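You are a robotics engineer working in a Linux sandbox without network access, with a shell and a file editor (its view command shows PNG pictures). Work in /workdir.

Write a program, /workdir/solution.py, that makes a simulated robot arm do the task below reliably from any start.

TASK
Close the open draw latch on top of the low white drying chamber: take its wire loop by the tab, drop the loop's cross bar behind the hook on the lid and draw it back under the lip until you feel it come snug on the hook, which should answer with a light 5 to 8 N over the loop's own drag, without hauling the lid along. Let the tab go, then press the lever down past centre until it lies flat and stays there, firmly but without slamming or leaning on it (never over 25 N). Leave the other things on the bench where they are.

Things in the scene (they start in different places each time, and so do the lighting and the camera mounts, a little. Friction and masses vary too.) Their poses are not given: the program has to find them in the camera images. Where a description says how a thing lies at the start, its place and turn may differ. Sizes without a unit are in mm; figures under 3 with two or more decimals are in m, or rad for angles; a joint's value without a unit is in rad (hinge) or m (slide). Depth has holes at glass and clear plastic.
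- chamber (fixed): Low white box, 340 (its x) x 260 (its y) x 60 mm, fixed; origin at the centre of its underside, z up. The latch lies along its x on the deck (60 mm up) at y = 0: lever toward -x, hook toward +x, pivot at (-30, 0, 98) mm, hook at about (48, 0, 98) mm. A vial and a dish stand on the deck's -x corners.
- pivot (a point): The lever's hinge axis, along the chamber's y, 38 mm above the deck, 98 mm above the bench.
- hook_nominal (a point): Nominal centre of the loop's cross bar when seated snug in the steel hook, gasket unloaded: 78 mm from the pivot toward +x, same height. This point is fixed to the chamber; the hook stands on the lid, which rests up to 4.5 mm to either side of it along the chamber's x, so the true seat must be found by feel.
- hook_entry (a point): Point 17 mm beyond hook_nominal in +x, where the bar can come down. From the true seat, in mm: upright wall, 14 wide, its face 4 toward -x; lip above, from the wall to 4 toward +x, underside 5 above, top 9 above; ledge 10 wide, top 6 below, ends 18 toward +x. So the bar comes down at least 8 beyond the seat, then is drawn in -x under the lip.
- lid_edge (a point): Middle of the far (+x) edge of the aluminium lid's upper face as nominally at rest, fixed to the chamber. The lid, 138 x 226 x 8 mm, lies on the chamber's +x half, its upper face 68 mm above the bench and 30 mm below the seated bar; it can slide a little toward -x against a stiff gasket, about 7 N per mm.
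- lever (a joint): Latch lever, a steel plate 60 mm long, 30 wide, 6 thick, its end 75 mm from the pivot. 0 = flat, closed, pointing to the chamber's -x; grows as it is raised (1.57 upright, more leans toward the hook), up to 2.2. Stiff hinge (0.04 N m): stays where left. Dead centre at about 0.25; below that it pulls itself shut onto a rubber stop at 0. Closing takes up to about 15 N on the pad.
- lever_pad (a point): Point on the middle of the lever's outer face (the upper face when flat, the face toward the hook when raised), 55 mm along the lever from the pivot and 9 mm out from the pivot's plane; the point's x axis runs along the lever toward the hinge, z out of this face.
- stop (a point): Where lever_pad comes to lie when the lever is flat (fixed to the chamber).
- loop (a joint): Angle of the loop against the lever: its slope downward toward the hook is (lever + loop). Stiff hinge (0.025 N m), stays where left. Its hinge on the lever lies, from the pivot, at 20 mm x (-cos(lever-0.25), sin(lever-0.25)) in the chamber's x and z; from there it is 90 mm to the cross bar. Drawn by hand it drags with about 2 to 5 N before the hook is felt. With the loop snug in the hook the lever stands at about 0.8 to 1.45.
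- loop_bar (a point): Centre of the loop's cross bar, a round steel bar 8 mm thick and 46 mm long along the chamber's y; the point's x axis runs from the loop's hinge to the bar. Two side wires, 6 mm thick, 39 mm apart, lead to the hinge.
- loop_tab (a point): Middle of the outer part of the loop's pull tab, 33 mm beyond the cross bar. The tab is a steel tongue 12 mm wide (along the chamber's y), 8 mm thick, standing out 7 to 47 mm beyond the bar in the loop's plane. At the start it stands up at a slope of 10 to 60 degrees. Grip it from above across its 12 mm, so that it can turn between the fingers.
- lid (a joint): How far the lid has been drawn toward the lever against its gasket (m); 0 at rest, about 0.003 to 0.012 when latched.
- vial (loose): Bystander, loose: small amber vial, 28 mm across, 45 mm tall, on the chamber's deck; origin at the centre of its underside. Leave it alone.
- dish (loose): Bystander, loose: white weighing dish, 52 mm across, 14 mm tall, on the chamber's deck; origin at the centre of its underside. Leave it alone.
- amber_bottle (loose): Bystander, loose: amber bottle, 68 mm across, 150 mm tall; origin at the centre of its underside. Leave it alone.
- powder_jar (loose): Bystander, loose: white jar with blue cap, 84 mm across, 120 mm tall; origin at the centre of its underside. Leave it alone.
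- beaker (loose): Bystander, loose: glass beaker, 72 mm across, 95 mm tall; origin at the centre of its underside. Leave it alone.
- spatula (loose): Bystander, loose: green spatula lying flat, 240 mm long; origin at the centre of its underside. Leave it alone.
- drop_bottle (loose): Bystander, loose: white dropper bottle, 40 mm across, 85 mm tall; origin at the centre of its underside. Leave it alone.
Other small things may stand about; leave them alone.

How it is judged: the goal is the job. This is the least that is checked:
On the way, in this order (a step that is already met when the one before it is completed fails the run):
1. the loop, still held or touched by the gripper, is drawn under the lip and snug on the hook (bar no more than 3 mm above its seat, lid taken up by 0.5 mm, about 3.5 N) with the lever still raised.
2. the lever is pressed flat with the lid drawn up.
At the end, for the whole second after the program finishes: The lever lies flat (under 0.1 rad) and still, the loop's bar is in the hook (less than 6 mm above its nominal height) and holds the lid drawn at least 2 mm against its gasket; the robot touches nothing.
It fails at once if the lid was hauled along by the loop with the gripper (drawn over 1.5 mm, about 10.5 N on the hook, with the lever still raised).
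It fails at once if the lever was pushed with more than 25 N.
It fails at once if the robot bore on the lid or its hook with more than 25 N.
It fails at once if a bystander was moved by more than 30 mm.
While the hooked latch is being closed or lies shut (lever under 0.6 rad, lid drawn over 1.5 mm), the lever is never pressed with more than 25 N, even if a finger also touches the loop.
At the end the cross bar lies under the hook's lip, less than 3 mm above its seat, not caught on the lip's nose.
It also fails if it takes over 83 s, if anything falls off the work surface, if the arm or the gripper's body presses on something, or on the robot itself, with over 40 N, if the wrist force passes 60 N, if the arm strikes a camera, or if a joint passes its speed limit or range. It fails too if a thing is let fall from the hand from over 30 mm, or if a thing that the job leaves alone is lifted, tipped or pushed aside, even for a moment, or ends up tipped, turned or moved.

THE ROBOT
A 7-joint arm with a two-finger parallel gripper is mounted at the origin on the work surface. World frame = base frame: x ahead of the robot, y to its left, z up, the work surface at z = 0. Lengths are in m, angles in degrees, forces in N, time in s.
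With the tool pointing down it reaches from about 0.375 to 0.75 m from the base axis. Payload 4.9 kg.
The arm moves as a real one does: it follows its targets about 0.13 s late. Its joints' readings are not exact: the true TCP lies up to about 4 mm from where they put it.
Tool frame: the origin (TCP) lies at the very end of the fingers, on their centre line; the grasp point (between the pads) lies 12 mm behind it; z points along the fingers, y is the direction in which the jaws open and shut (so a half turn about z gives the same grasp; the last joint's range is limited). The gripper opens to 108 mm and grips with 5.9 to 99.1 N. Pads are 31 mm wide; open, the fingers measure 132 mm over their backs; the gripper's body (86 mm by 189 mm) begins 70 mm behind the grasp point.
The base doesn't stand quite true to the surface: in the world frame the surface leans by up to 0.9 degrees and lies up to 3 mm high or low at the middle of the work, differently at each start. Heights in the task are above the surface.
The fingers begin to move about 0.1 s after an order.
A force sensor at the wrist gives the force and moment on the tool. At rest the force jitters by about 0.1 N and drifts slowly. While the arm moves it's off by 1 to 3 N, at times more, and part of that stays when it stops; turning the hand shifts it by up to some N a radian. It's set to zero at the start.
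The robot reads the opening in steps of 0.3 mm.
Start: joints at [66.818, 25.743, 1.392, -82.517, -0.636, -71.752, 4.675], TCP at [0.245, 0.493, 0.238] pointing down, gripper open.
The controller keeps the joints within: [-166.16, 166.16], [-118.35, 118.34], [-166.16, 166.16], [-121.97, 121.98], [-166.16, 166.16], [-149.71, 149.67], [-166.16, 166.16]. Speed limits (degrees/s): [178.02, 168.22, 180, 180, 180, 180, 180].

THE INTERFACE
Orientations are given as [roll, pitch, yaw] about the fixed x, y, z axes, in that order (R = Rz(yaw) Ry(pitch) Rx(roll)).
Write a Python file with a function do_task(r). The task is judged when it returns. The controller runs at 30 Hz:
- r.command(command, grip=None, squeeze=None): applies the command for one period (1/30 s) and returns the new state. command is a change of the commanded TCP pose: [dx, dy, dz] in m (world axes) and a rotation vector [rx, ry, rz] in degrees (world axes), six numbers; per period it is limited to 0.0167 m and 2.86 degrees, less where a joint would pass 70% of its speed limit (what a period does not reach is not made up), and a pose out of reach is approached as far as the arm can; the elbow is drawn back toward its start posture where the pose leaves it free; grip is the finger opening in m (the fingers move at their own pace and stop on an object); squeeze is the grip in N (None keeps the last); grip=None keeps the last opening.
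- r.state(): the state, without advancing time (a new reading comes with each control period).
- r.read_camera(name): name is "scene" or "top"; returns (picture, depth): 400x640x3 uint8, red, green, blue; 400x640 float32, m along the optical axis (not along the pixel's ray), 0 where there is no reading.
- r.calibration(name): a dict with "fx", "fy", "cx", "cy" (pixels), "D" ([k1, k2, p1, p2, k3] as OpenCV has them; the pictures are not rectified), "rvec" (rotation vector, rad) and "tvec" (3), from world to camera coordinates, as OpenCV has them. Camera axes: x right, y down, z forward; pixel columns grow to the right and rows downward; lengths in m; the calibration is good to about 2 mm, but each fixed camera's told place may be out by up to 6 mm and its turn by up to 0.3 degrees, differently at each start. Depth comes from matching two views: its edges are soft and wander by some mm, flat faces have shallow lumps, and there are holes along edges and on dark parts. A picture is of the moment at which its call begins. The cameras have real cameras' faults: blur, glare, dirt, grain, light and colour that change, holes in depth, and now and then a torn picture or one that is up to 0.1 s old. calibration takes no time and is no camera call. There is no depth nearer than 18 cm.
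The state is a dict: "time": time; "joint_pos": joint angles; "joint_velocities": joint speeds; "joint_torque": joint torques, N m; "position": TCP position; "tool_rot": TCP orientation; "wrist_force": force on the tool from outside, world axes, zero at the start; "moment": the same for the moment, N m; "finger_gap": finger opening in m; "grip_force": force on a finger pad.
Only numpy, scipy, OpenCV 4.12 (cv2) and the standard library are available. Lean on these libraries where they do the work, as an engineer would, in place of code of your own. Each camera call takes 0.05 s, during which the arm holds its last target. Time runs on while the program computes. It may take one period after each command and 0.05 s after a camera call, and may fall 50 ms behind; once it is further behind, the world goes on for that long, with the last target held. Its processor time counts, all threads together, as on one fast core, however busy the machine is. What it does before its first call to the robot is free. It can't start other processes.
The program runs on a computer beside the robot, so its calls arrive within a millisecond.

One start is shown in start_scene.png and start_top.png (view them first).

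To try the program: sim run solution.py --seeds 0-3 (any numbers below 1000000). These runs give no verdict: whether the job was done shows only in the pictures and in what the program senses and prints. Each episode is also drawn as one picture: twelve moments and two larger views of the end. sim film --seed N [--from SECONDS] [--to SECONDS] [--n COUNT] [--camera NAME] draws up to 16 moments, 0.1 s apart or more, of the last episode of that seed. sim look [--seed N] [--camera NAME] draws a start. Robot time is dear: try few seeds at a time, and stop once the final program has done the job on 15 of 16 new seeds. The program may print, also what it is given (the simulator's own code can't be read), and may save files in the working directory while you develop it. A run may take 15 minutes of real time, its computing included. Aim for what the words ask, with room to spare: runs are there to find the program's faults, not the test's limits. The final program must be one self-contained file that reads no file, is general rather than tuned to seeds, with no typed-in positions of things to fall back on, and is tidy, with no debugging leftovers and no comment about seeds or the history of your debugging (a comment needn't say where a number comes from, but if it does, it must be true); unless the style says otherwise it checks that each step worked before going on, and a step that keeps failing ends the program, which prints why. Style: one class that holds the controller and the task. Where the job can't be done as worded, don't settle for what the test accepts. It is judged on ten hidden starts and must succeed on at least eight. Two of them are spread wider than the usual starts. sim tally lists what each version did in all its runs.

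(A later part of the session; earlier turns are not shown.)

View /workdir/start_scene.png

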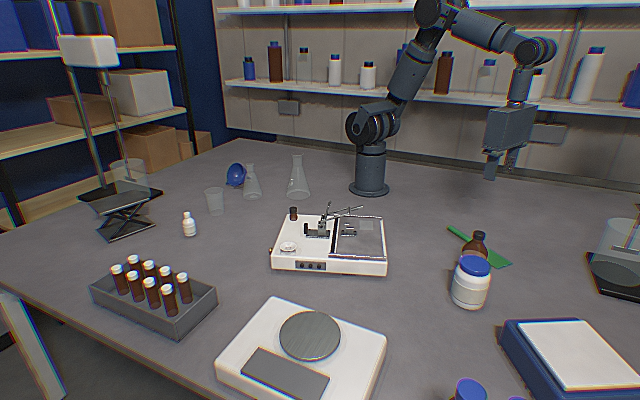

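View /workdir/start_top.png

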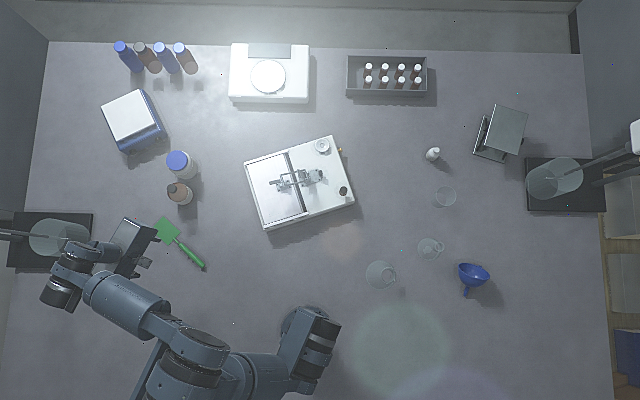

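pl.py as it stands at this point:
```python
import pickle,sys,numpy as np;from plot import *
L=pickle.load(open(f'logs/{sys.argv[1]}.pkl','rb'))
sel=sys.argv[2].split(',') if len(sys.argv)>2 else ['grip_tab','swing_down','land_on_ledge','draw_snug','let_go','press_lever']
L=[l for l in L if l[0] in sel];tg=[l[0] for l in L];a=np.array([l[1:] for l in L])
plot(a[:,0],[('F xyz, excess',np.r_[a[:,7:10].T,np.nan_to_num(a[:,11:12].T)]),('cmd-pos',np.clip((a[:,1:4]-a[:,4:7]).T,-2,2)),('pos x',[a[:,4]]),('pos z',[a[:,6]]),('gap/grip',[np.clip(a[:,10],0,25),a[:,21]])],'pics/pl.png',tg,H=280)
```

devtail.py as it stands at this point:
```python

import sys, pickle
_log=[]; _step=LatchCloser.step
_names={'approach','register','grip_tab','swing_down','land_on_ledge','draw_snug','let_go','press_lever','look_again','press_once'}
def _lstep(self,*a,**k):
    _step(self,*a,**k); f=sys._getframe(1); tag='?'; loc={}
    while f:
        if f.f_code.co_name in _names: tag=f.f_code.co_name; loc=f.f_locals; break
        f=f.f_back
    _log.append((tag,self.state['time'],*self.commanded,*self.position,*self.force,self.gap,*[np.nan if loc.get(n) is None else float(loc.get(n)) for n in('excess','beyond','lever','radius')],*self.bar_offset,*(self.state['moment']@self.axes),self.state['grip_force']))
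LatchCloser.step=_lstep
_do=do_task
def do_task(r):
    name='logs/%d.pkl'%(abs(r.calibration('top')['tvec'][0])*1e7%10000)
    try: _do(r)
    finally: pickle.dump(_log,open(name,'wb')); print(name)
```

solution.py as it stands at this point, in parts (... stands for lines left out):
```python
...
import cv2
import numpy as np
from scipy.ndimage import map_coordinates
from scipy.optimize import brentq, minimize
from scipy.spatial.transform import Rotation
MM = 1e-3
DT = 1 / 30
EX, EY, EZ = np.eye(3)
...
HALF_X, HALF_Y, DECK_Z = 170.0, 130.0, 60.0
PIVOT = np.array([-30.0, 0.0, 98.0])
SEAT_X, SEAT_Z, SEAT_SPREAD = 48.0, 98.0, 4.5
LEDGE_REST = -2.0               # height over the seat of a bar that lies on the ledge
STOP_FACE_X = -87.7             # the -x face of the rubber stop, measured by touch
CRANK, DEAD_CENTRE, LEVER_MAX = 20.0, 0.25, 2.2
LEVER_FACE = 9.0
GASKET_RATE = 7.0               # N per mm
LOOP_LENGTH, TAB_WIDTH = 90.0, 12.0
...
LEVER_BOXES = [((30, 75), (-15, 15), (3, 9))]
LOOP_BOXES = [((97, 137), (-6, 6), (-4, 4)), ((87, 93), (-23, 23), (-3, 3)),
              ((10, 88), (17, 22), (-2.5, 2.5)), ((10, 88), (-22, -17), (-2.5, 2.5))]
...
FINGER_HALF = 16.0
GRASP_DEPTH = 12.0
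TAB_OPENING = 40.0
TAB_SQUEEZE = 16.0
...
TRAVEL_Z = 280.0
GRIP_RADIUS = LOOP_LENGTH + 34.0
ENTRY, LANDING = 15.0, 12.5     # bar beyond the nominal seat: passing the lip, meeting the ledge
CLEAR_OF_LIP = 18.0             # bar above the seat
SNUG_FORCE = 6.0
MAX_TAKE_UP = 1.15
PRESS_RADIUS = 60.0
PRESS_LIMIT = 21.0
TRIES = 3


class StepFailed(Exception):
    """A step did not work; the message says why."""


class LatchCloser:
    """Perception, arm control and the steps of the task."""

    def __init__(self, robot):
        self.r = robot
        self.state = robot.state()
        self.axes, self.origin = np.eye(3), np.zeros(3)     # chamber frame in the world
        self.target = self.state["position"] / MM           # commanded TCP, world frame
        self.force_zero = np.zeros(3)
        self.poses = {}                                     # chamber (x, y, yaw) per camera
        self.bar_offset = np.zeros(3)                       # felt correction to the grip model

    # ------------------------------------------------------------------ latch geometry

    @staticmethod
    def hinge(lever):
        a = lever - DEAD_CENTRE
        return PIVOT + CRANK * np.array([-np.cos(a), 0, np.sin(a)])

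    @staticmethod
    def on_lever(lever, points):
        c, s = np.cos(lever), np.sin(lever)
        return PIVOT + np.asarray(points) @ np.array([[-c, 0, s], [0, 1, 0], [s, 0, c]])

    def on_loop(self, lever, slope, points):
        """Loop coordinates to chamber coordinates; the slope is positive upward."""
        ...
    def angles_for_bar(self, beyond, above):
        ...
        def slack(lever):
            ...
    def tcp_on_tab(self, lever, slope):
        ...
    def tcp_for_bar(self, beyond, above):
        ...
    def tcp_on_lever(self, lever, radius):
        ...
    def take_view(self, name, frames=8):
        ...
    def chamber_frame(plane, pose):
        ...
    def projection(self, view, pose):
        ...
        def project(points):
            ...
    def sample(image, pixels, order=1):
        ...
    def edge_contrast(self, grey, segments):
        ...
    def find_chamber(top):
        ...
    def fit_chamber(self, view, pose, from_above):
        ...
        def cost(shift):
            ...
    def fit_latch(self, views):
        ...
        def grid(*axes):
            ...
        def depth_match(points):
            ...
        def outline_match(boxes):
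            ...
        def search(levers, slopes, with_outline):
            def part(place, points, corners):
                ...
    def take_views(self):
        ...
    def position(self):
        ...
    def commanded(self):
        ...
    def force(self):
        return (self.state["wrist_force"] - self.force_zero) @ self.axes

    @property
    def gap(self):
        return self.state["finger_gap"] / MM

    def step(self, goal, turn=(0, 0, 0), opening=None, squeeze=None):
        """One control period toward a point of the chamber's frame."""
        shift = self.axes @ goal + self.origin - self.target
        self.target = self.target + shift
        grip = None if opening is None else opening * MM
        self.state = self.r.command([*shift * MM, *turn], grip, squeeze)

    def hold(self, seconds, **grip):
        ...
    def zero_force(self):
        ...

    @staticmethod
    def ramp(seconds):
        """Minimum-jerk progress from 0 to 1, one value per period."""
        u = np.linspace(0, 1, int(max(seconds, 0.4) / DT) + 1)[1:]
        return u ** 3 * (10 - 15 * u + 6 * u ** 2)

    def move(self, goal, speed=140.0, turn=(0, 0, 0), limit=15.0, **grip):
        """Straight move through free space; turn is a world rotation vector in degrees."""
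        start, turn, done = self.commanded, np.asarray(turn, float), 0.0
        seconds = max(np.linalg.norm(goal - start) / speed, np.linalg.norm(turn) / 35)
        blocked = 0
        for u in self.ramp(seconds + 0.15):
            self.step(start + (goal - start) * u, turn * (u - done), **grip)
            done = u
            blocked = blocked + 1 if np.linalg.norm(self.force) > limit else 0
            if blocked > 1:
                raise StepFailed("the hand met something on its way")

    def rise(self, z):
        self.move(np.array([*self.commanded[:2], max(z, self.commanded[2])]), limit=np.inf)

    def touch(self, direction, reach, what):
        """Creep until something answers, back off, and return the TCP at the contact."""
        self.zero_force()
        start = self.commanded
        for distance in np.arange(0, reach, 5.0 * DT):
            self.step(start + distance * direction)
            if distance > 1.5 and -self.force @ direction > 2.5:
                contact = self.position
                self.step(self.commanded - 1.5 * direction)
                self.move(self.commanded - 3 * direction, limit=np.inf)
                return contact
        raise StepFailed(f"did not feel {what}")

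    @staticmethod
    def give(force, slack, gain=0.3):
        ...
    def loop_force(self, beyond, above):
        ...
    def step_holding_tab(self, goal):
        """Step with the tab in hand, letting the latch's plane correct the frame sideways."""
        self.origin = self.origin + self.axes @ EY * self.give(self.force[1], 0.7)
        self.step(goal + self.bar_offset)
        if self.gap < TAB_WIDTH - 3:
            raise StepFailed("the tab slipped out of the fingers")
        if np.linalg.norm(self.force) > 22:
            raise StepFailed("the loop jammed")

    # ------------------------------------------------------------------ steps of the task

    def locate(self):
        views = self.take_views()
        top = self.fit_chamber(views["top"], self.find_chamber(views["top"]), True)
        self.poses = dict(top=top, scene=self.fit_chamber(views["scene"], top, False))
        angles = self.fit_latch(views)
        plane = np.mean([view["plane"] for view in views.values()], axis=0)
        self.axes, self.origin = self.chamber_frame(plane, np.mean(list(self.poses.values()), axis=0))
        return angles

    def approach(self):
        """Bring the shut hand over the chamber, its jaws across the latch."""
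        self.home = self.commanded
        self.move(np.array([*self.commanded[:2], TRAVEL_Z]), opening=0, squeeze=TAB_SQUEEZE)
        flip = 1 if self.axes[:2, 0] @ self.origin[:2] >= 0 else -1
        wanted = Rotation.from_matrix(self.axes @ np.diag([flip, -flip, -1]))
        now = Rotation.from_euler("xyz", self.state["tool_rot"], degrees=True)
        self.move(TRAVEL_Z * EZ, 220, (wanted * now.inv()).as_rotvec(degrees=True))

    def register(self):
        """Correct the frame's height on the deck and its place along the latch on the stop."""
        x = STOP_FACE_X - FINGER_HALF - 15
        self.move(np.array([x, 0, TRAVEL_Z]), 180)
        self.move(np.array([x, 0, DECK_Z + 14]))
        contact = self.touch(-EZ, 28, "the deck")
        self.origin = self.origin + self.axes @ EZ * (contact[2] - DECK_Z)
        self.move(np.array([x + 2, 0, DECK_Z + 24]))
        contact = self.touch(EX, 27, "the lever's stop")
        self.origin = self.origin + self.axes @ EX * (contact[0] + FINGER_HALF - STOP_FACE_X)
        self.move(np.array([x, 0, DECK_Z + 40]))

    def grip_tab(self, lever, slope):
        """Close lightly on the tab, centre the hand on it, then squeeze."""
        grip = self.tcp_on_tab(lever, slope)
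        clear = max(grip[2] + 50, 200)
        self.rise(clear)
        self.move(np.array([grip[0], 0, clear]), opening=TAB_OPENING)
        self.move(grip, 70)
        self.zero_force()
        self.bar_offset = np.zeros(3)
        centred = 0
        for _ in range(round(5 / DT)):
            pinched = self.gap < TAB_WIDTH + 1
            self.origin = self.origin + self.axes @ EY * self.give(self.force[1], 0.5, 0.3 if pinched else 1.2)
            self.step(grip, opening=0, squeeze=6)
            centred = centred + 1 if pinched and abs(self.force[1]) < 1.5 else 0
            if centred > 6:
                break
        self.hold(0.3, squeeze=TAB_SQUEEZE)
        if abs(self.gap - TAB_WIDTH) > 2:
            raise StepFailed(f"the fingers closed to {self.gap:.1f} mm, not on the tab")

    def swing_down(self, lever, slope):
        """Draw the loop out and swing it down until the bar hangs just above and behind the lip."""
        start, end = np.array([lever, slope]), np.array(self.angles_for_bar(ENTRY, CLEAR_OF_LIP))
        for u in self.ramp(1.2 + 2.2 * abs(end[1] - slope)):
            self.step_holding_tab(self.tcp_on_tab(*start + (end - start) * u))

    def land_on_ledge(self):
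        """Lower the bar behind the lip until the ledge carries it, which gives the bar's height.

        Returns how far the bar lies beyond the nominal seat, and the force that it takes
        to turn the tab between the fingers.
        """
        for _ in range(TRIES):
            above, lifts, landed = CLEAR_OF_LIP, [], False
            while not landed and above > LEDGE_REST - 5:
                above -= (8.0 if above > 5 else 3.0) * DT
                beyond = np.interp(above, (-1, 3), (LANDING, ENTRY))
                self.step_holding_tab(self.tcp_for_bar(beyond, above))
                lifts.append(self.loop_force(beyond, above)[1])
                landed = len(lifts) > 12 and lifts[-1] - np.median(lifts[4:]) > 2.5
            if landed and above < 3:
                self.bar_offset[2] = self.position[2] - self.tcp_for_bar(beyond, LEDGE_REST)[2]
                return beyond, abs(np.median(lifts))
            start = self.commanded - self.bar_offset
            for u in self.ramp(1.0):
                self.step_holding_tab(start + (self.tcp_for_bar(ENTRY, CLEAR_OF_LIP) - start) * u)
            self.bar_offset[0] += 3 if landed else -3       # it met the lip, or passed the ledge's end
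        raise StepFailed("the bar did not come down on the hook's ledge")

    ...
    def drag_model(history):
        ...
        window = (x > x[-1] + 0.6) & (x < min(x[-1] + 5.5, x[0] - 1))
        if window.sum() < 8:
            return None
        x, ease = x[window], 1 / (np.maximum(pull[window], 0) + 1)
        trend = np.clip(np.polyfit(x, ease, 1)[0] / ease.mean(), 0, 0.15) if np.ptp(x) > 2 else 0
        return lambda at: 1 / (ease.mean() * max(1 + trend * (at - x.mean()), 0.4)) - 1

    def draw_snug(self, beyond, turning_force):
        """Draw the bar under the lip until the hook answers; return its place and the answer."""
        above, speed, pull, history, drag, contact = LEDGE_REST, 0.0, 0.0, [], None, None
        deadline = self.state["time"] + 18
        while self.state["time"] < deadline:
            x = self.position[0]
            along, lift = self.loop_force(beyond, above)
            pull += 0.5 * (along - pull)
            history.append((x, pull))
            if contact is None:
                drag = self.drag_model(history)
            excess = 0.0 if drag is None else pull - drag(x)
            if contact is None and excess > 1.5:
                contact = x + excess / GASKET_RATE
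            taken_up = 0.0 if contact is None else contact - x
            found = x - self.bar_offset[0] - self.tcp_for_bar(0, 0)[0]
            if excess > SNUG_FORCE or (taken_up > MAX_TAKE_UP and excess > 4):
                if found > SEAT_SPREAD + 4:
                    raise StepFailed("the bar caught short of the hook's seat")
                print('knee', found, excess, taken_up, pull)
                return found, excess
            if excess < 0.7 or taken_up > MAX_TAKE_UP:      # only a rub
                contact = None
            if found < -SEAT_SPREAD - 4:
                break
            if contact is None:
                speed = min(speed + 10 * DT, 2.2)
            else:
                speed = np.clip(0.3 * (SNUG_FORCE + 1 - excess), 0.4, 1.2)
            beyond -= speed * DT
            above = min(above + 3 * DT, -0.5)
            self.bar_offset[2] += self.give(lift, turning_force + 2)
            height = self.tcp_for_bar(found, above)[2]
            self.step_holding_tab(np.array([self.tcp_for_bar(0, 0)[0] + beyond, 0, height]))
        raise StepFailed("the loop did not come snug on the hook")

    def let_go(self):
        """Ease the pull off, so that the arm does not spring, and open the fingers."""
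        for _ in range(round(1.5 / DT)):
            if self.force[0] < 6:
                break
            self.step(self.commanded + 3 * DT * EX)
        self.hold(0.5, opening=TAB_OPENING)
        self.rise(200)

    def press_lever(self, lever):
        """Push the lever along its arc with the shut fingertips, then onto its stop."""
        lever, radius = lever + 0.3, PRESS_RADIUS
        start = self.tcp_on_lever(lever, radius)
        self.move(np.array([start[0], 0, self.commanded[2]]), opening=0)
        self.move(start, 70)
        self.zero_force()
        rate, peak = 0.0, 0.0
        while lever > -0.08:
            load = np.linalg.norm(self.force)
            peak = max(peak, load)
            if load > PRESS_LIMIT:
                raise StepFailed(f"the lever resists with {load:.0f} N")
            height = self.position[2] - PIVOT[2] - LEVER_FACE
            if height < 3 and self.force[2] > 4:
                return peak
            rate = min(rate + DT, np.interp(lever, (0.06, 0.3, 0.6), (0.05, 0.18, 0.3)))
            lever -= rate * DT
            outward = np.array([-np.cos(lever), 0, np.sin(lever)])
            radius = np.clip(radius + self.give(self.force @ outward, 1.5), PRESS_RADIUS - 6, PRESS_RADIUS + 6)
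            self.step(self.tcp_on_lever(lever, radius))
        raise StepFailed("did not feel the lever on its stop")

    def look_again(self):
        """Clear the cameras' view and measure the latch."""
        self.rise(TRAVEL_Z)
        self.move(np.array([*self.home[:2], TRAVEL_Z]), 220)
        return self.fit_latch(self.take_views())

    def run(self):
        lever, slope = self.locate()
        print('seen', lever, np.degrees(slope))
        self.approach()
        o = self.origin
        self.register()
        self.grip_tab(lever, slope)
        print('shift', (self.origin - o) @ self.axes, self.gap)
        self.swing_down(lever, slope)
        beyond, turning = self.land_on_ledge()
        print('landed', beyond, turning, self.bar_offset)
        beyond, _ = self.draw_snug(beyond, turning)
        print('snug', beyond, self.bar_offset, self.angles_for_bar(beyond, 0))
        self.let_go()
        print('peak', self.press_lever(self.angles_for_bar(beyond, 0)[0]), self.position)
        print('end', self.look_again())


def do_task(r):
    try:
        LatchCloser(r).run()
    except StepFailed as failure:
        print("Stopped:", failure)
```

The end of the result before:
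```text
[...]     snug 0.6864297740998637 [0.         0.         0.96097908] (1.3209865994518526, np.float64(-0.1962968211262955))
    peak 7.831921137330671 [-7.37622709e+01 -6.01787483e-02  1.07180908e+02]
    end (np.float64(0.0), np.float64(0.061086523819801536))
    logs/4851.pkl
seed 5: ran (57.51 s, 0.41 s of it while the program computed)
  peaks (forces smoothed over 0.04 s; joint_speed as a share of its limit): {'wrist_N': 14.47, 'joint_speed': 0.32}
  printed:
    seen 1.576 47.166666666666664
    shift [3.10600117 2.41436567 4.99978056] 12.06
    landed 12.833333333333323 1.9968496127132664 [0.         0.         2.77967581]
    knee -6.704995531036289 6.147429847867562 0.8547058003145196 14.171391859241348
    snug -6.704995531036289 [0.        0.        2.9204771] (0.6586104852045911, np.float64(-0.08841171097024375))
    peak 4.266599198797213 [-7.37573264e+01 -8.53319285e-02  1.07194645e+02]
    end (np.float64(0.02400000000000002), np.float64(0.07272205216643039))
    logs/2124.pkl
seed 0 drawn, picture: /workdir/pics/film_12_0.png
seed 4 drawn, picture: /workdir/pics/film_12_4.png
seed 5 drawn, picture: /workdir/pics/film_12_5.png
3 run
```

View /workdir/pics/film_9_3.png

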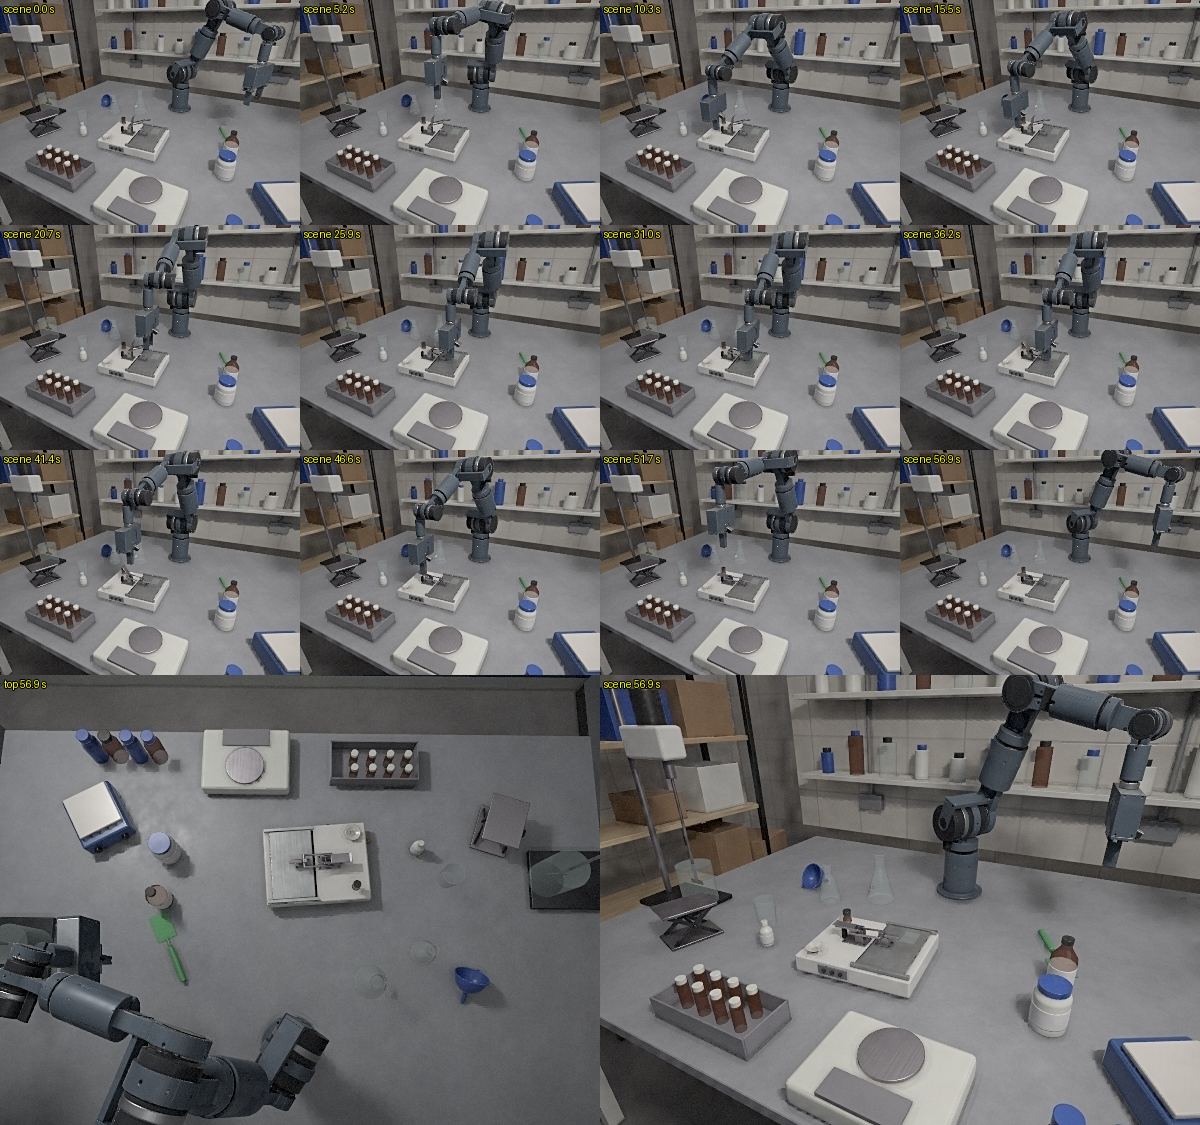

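```bash
cd /workdir; cat > lv.py <<'E'
import pickle,sys,numpy as np
from solution import *
c=LatchCloser.__new__(LatchCloser); x0=c.tcp_for_bar(0,0)[0]
for n in sys.argv[1:]:
    L=pickle.load(open(f'logs/{n}.pkl','rb'))
    A=lambda t:np.array([l[1:] for l in L if l[0]==t])
    a=A('press_lever'); d=A('draw_snug'); ld=A('land_on_ledge')
    if not len(a): print(n,'no press'); continue
    i=np.argmax(a[:,21]>.15); p=a[i,4:7]-FINGER_HALF*EX-PIVOT; r=np.hypot(p[0],p[2]); th=np.arctan2(p[2],-p[0])-np.arcsin(9/r)
    h=c.hinge(th); b=h[0]+np.sqrt(8100-(h[2]-98)**2)-48; f=d[-1,4]-x0
    pk=np.linalg.norm(a[i:-20,7:10],axis=1).max()
    print(n,f'lever at first touch {th:.2f} -> bar {b:.1f}; felt {f:.1f}; bias {f-b:.1f}; landed {ld[-1,4]-f-x0-.85:.1f} beyond seat; dz {ld[-1,6]-c.tcp_for_bar(12.5,-2)[2]:.1f} press peak {pk:.1f} maxFy {abs(np.r_[A("grip_tab")[-60:],A("swing_down"),ld,d][:,8]).max():.1f}')
E
python3 lv.py 873 2689 4851 2124; python3 pl.py 2124
```

View /workdir/pics/pl.png

```text
873 lever at first touch 0.93 -> bar -4.4; felt -4.0; bias 0.4; landed 15.6 beyond seat; dz 1.9 press peak 3.5 maxFy 3.7
2689 lever at first touch 1.40 -> bar 2.0; felt 1.8; bias -0.1; landed 8.8 beyond seat; dz -1.4 press peak 10.2 maxFy 5.4
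4851 lever at first touch 1.29 -> bar 0.2; felt 0.7; bias 0.5; landed 10.5 beyond seat; dz 0.8 press peak 7.8 maxFy 4.9
2124 lever at first touch 0.86 -> bar -5.1; felt -6.7; bias -1.6; landed 19.4 beyond seat; dz 2.8 press peak 4.0 maxFy 5.0
```

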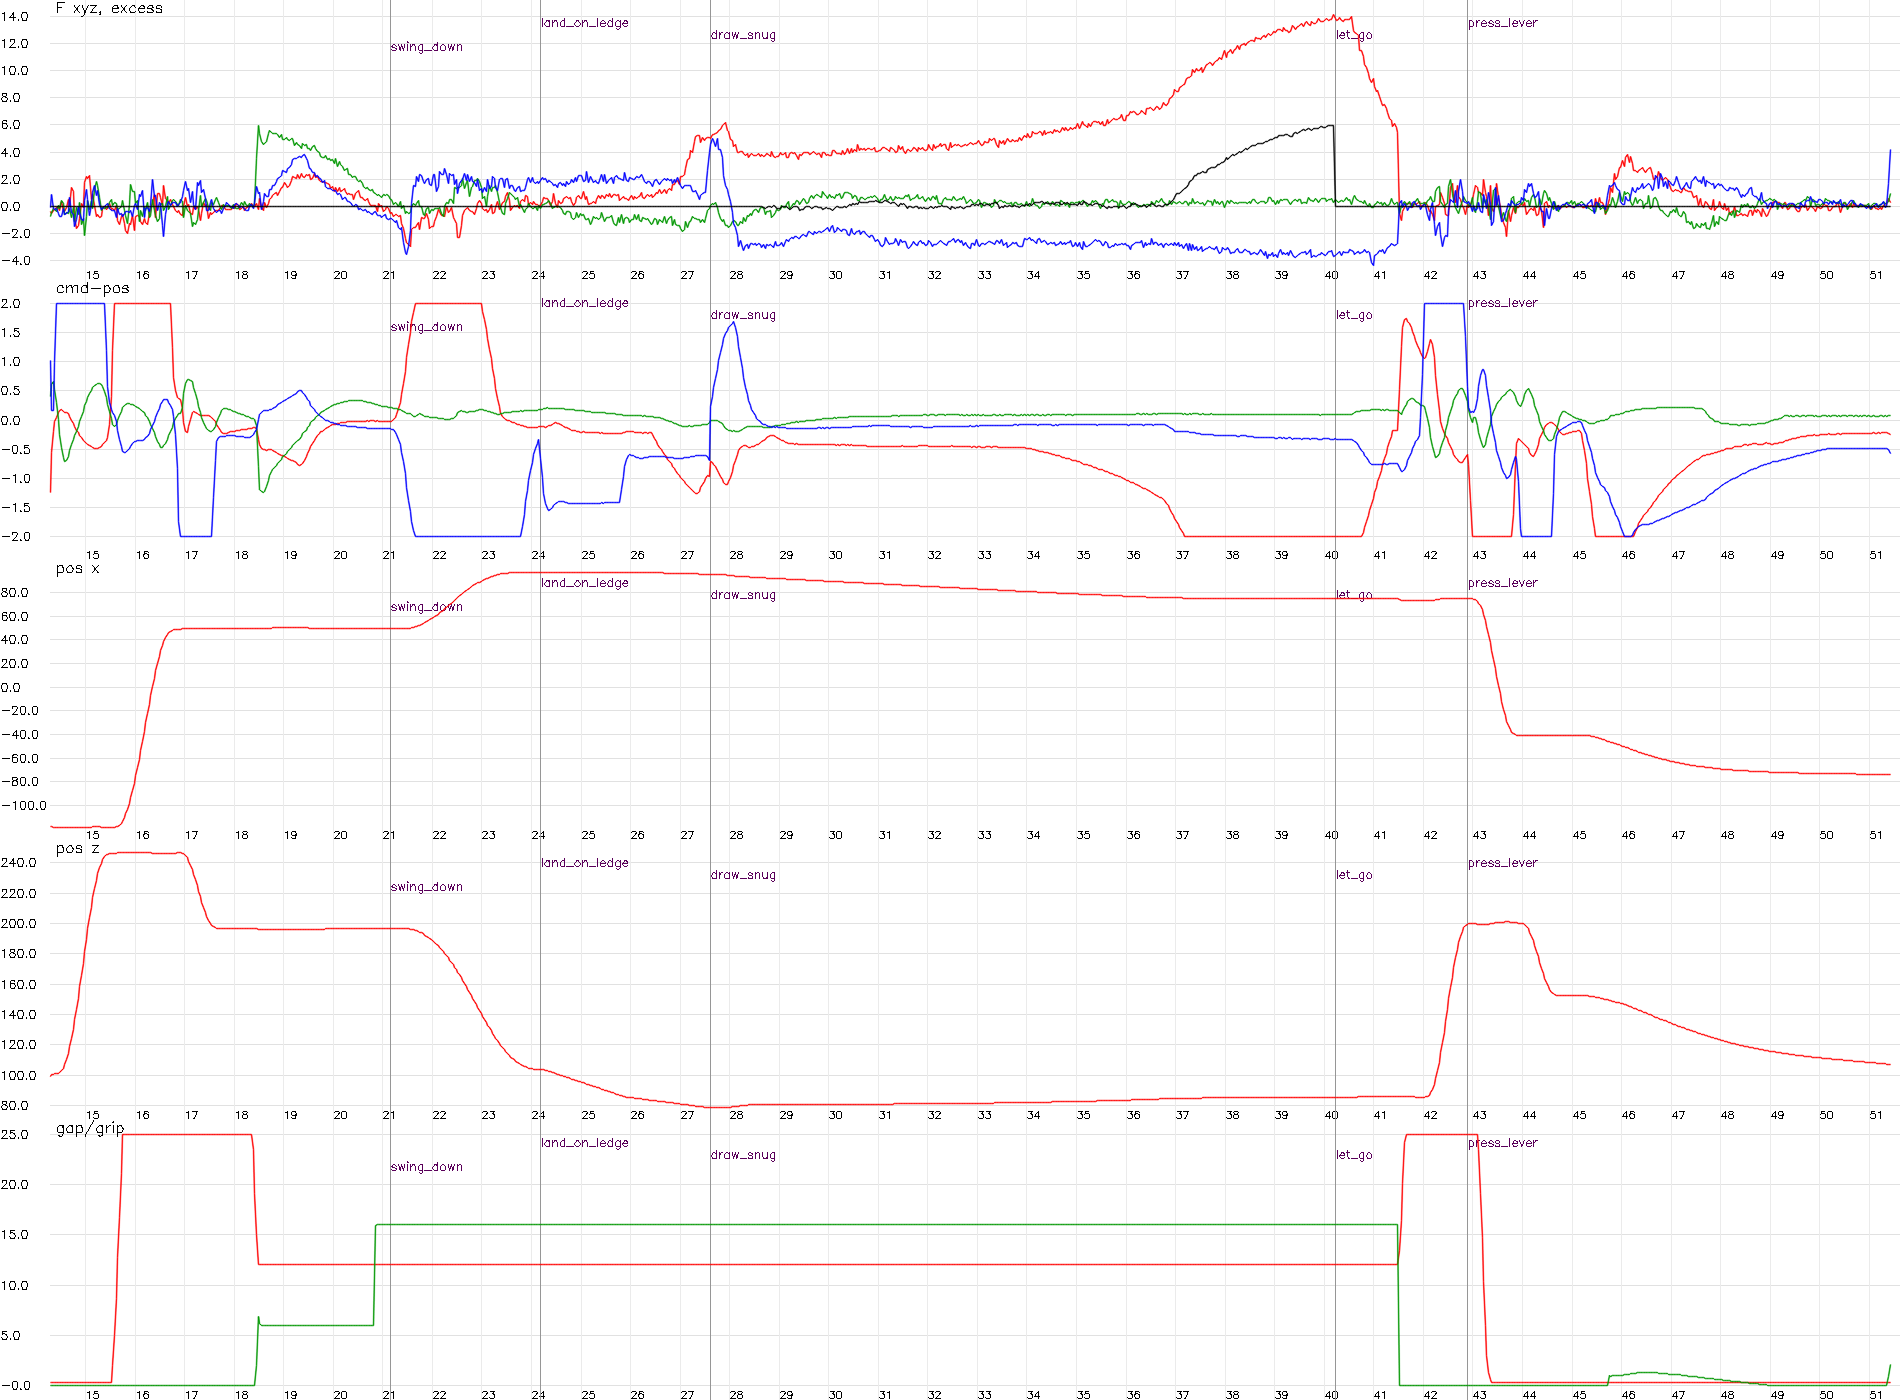

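```bash
cd /workdir; python3 - <<'E'
s=open('solution.py').read()
def rep(a,b):
    global s
    assert s.count(a)==1,a
    s=s.replace(a,b)
def block(a,b,new):
    global s
    i=s.index(a); j=s.index(b) if b else len(s); s=s[:i]+new+s[j:]
block("# Hand.","class StepFailed",'''# Hand.
FINGER_HALF = 16.0              # TCP to the fingers' edge, along the latch
GRASP_DEPTH = 12.0              # TCP to the grasp point
TAB_OPENING = 40.0
TAB_SQUEEZE = 16.0              # holds the pull, yet lets the tab turn

# Plan.
TRAVEL_Z, HOVER_Z = 280.0, 200.0    # TCP clear of an upright loop, and clear of the lever
GRIP_RADIUS = LOOP_LENGTH + 34.0
ENTRY, LANDING = 15.0, 11.5     # bar beyond the nominal seat: passing the lip, meeting the ledge
CLEAR_OF_LIP = 18.0             # bar above the seat
SNUG_FORCE = 6.2                # the hook's answer over the loop's own drag
MAX_TAKE_UP = 1.15              # travel after first feeling the hook
PRESS_RADIUS = 60.0
PRESS_LIMIT = 21.0
TRIES = 3
LAST_LOOK_TIME = 73.0           # s; a later look would overrun the time allowed


''')
rep('''        self.force_zero = np.zeros(3)
''','''        self.home = self.target.copy()
        self.turned = 0.0                                   # hand's yaw since the start, degrees
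        self.force_zero = np.zeros(3)
''')
rep('''    def step(self, goal,''','''    @property
    def holding_tab(self):
        return abs(self.gap - TAB_WIDTH) < 2

    def step(self, goal,''')
block("    def move(self","    def touch(",'''    def move(self, goal, speed=140.0, turn=(0, 0, 0), limit=15.0, **grip):
        """Straight move through free space; turn is a world rotation vector in degrees."""
        turn = np.asarray(turn, float)
        for _ in range(TRIES):
            start, done, blocked = self.commanded, 0.0, 0
            seconds = max(np.linalg.norm(goal - start) / speed, np.linalg.norm(turn) / 38)
            for u in self.ramp(seconds + 0.15):
                self.step(start + (goal - start) * u, turn * (u - done), **grip)
                done = u
                blocked = blocked + 1 if np.linalg.norm(self.force) > limit else 0
                if blocked > 1:
                    raise StepFailed("the hand met something on its way")
            for _ in range(round(0.6 / DT)):
                if np.linalg.norm(self.position - goal) < 3:
                    return
                self.hold(DT)
            # The controller drops what it cannot reach, so start again from where the arm is.
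            self.target, turn = self.state["position"] / MM, np.zeros(3)
        raise StepFailed("the arm does not reach its goal")

    def rise(self, z):
        self.move(np.array([*self.commanded[:2], max(z, self.commanded[2])]), limit=np.inf)

''')
rep('''        if self.gap < TAB_WIDTH - 3:
''','''        if not self.holding_tab:
''')
rep('''        if abs(self.gap - TAB_WIDTH) > 2:
''','''        if not self.holding_tab:
''')
rep('''    def locate(self):
''','''    def locate(self):
        """Set the chamber's frame from both cameras; return the lever angle and loop slope."""
''')
block("    def approach(self)","    def grip_tab",'''    def approach(self):
        """Bring the shut hand over the chamber, its jaws across the latch."""
        self.move(np.array([*self.commanded[:2], TRAVEL_Z]), opening=0, squeeze=TAB_SQUEEZE)
        heading, bearing = (np.degrees(np.arctan2(v[1], v[0])) for v in (self.axes[:, 0], self.origin))
        yaw = bearing + (heading - bearing + 50) % 180 - 50     # the half turn that spares the last joint
        self.turned = yaw - self.state["tool_rot"][2]
        self.move(TRAVEL_Z * EZ, 220, self.turned * EZ)
        sign = np.sign(np.cos(np.radians(yaw - heading)))
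        square = Rotation.from_matrix(self.axes @ np.diag([sign, -sign, -1]))
        self.hold(0.2)
        now = Rotation.from_euler("xyz", self.state["tool_rot"], degrees=True)
        self.move(self.commanded, turn=(square * now.inv()).as_rotvec(degrees=True))

    def register(self):
        """Correct the frame's height on the deck and its place along the latch on the stop."""
        x = STOP_FACE_X - FINGER_HALF - 18
        self.move(np.array([x, 0, HOVER_Z]), 180)
        self.move(np.array([x, 0, DECK_Z + 15]))
        contact = self.touch(-EZ, 30, "the deck")
        self.origin = self.origin + self.axes @ EZ * (contact[2] - DECK_Z)
        self.move(np.array([x + 5, 0, DECK_Z + 24]))
        contact = self.touch(EX, 28, "the lever's stop")
        self.origin = self.origin + self.axes @ EX * (contact[0] + FINGER_HALF - STOP_FACE_X)
        self.move(np.array([x, 0, DECK_Z + 40]))

''')
rep("max(grip[2] + 50, 200)","max(grip[2] + 50, HOVER_Z)")
block("    def land_on_ledge","    @staticmethod\n    def drag_model",'''    def back_out(self):
        """Take the held bar out from under the lip and up to where a landing starts."""
        clear = self.tcp_for_bar(ENTRY, CLEAR_OF_LIP)
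        for goal in (np.array([clear[0], 0, self.commanded[2] - self.bar_offset[2]]), clear):
            start = self.commanded - self.bar_offset
            for u in self.ramp(0.3 + np.linalg.norm(goal - start) / 20):
                self.step_holding_tab(start + (goal - start) * u)

    def land_on_ledge(self):
        """Lower the bar behind the lip until the ledge carries it, which gives the bar's height.

        Returns how far the bar lies beyond the nominal seat, and the force that it takes
        to turn the tab between the fingers.
        """
        above, lifts = CLEAR_OF_LIP, []
        while len(lifts) < 12 or lifts[-1] - np.median(lifts[4:]) < 2.5:
            if above < LEDGE_REST - 5:
                self.bar_offset[0] -= 4
                raise StepFailed("the bar came down beyond the ledge")
            above -= (8.0 if above > 6 else 3.0) * DT
            beyond = np.interp(above, (0, 4), (LANDING, ENTRY))
            self.step_holding_tab(self.tcp_for_bar(beyond, above))
            lifts.append(self.loop_force(beyond, above)[1])
        if above > 3:
            self.bar_offset[0] += 4
            raise StepFailed("the bar came down on the lip")
        self.bar_offset[2] += self.position[2] - self.bar_offset[2] - self.tcp_for_bar(beyond, LEDGE_REST)[2]
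        return beyond, abs(np.median(lifts))

'''.replace("self.bar_offset[2] += self.position[2] - self.bar_offset[2] -","self.bar_offset[2] = self.position[2] -"))
block("    def draw_snug","    def let_go",'''    def draw_snug(self, beyond, turning_force):
        """Draw the bar under the lip until the hook answers; return how far beyond the nominal seat."""
        seat_x = self.tcp_for_bar(0, 0)[0]
        above, speed, pull, history, drag, contact = LEDGE_REST, 0.0, 0.0, [], None, None
        for _ in range(round(18 / DT)):
            x = self.position[0]
            found = x - self.bar_offset[0] - seat_x
            modelled = max(found, -SEAT_SPREAD)
            along, lift = self.loop_force(modelled, above)
            pull += 0.5 * (along - pull)
            history.append((x, pull))
            if contact is None:
                drag = self.drag_model(history)
            answer = 0.0 if drag is None else pull - drag(x)
            if contact is None and answer > 1.5:
                contact = x + answer / GASKET_RATE
            taken_up = 0.0 if contact is None else contact - x

            if answer > SNUG_FORCE or (taken_up > MAX_TAKE_UP and answer > 4):
                if found > SEAT_SPREAD + 3:
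                    raise StepFailed("the bar caught short of the hook's seat")
                print(f"Loop snug: the hook answers with {answer:.1f} N after {taken_up:.2f} mm.")
                return found
            if found < -SEAT_SPREAD - 5:
                break
            if answer < 0.7 or taken_up > MAX_TAKE_UP:      # it was only a rub
                contact = None

            if contact is None:
                speed = min(speed + 10 * DT, 2.2)
            else:
                speed = np.clip(0.3 * (SNUG_FORCE + 1 - answer), 0.5, 1.2)
            beyond -= speed * DT
            above = min(above + 3 * DT, -0.5)
            self.bar_offset[2] += self.give(lift, turning_force + 2)
            self.step_holding_tab(np.array([seat_x + beyond, 0, self.tcp_for_bar(modelled, above)[2]]))
        raise StepFailed("the loop did not come snug on the hook")

''')
rep('''            if self.force[0] < 6:
''','''            if self.force[0] < 6 or not self.holding_tab:
''')
rep("self.rise(200)","self.rise(max(HOVER_Z, self.commanded[2] + 50))")
rep("        lever, radius = lever + 0.3, PRESS_RADIUS\n","        lever, radius = max(lever, 0.8) + 0.3, PRESS_RADIUS\n")
rep('''                return peak
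''','''                print(f"Lever on its stop: pressed with at most {peak:.1f} N.")
                return
''')
block("    def look_again",None,'''    def look_again(self):
        """Clear the cameras' view; return the lever angle and loop slope."""
        self.rise(TRAVEL_Z)
        home = (self.home - self.origin) @ self.axes
        self.move(np.array([*home[:2], TRAVEL_Z]), 220, -self.turned * EZ)
        return self.retry(lambda: self.fit_latch(self.take_views()))

    @staticmethod
    def retry(action, recover=lambda: None):
        for _ in range(TRIES - 1):
            try:
                return action()
            except StepFailed as failure:
                print(f"Trying again: {failure}.")
                recover()
        return action()

    def hook_loop(self):
        """Take the tab, unless it is still in hand, and draw the loop snug on the hook."""
        if not self.holding_tab:
            self.grip_tab(*self.angles)
            self.swing_down(*self.angles)
        return self.draw_snug(*self.land_on_ledge())

    def recover_loop(self):
        if self.holding_tab:
            self.back_out()
        else:
            self.let_go()
            self.angles = self.look_again()
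            self.approach()

    def close_lever(self):
        """Press the lever, then see from a distance that it stays flat."""
        self.press_lever(self.angles[0])
        if self.state["time"] > LAST_LOOK_TIME:
            self.rise(HOVER_Z)
            return False
        self.angles = self.look_again()
        if self.angles[0] > DEAD_CENTRE:
            raise StepFailed("the lever did not stay flat")
        return True

    def recover_lever(self):
        self.rise(HOVER_Z)
        self.approach()

    def run(self):
        self.retry(self.locate)
        self.approach()
        self.register()
        seat = self.retry(self.hook_loop, self.recover_loop)
        self.angles = self.angles_for_bar(seat, 0)
        self.let_go()
        if not self.retry(self.close_lever, self.recover_lever):
            print("Latch closed by feel; no time was left to look at it.")
        elif abs(self.on_loop(*self.angles, LOOP_LENGTH * EX)[2] - SEAT_Z) > 8:
            raise StepFailed("the lever is flat, but the bar is not seen in the hook")
        else:
            print("Latch closed: the lever is seen flat and the bar in the hook.")

    def withdraw(self):
        """After a failure, leave the hand free above the chamber."""
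        if self.holding_tab:
            self.let_go()
        self.rise(HOVER_Z)


def do_task(r):
    closer = LatchCloser(r)
    try:
        closer.run()
    except StepFailed as failure:
        print(f"Stopped: {failure}.")
        closer.withdraw()
''')
rep('''both cameras; return the lever angle and loop slope."""''','''both cameras, and measure the latch."""''')
rep("        angles = self.fit_latch(views)\n","        self.angles = self.fit_latch(views)\n")
rep("        return angles\n","")
rep("        self.bar_offset = np.zeros(3)                       # felt","        self.angles = None                                  # lever angle and loop slope, as last known\n        self.bar_offset = np.zeros(3)                       # felt")
rep('''see from a distance that it stays flat."""''','''see that it stays flat; return whether there was time to look."""''')
open('solution.py','w').write(s)
E
sed -i "s/'excess','beyond'/'answer','beyond'/" devtail.py
cat > fault.py <<'E'

_g=LatchCloser.grip_tab; _n=[0]
def _grip(self,lever,slope):
    mode=int(abs(self.r.calibration('top')['tvec'][0])*1e7%10000); _n[0]+=1
    if mode==4851 and _n[0]==1: slope+=.25; print('FAULT miss')
    _g(self,lever,slope)
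    if mode==2689: self.bar_offset[0]=-7; print('FAULT short')
LatchCloser.grip_tab=_grip
E
cat solution.py devtail.py fault.py > devf.py; sim run devf.py --seeds 0,4; python3 lv.py 2689 4851;  python3 pl.py 2689 swing_down,land_on_ledge,draw_snug,?,let_go
```

View /workdir/pics/pl.png

```text
seed 0: ran (32.39 s, 0.26 s of it while the program computed)
  peaks (forces smoothed over 0.04 s; joint_speed as a share of its limit): {'wrist_N': 10.34, 'joint_speed': 0.28}
  printed:
    FAULT short
    Trying again: the bar came down on the lip.
    Trying again: the bar came down on the lip.
    Stopped: the bar came down on the lip.
    logs/2689.pkl
seed 4: ran (72.58 s, 0.51 s of it while the program computed)
  peaks (forces smoothed over 0.04 s; joint_speed as a share of its limit): {'wrist_N': 12.24, 'joint_speed': 0.31}
  printed:
    FAULT miss
    Trying again: the fingers closed to 0.3 mm, not on the tab.
    Loop snug: the hook answers with 6.3 N after 0.92 mm.
    Lever on its stop: pressed with at most 7.8 N.
    Latch closed: the lever is seen flat and the bar in the hook.
    logs/4851.pkl
seed 0 drawn, picture: /workdir/pics/film_14_0.png
seed 4 drawn, picture: /workdir/pics/film_14_4.png
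2 run
2689 no press
4851 lever at first touch 1.28 -> bar 0.1; felt 0.5; bias 0.3; landed 9.5 beyond seat; dz 0.7 press peak 7.8 maxFy 4.9
```

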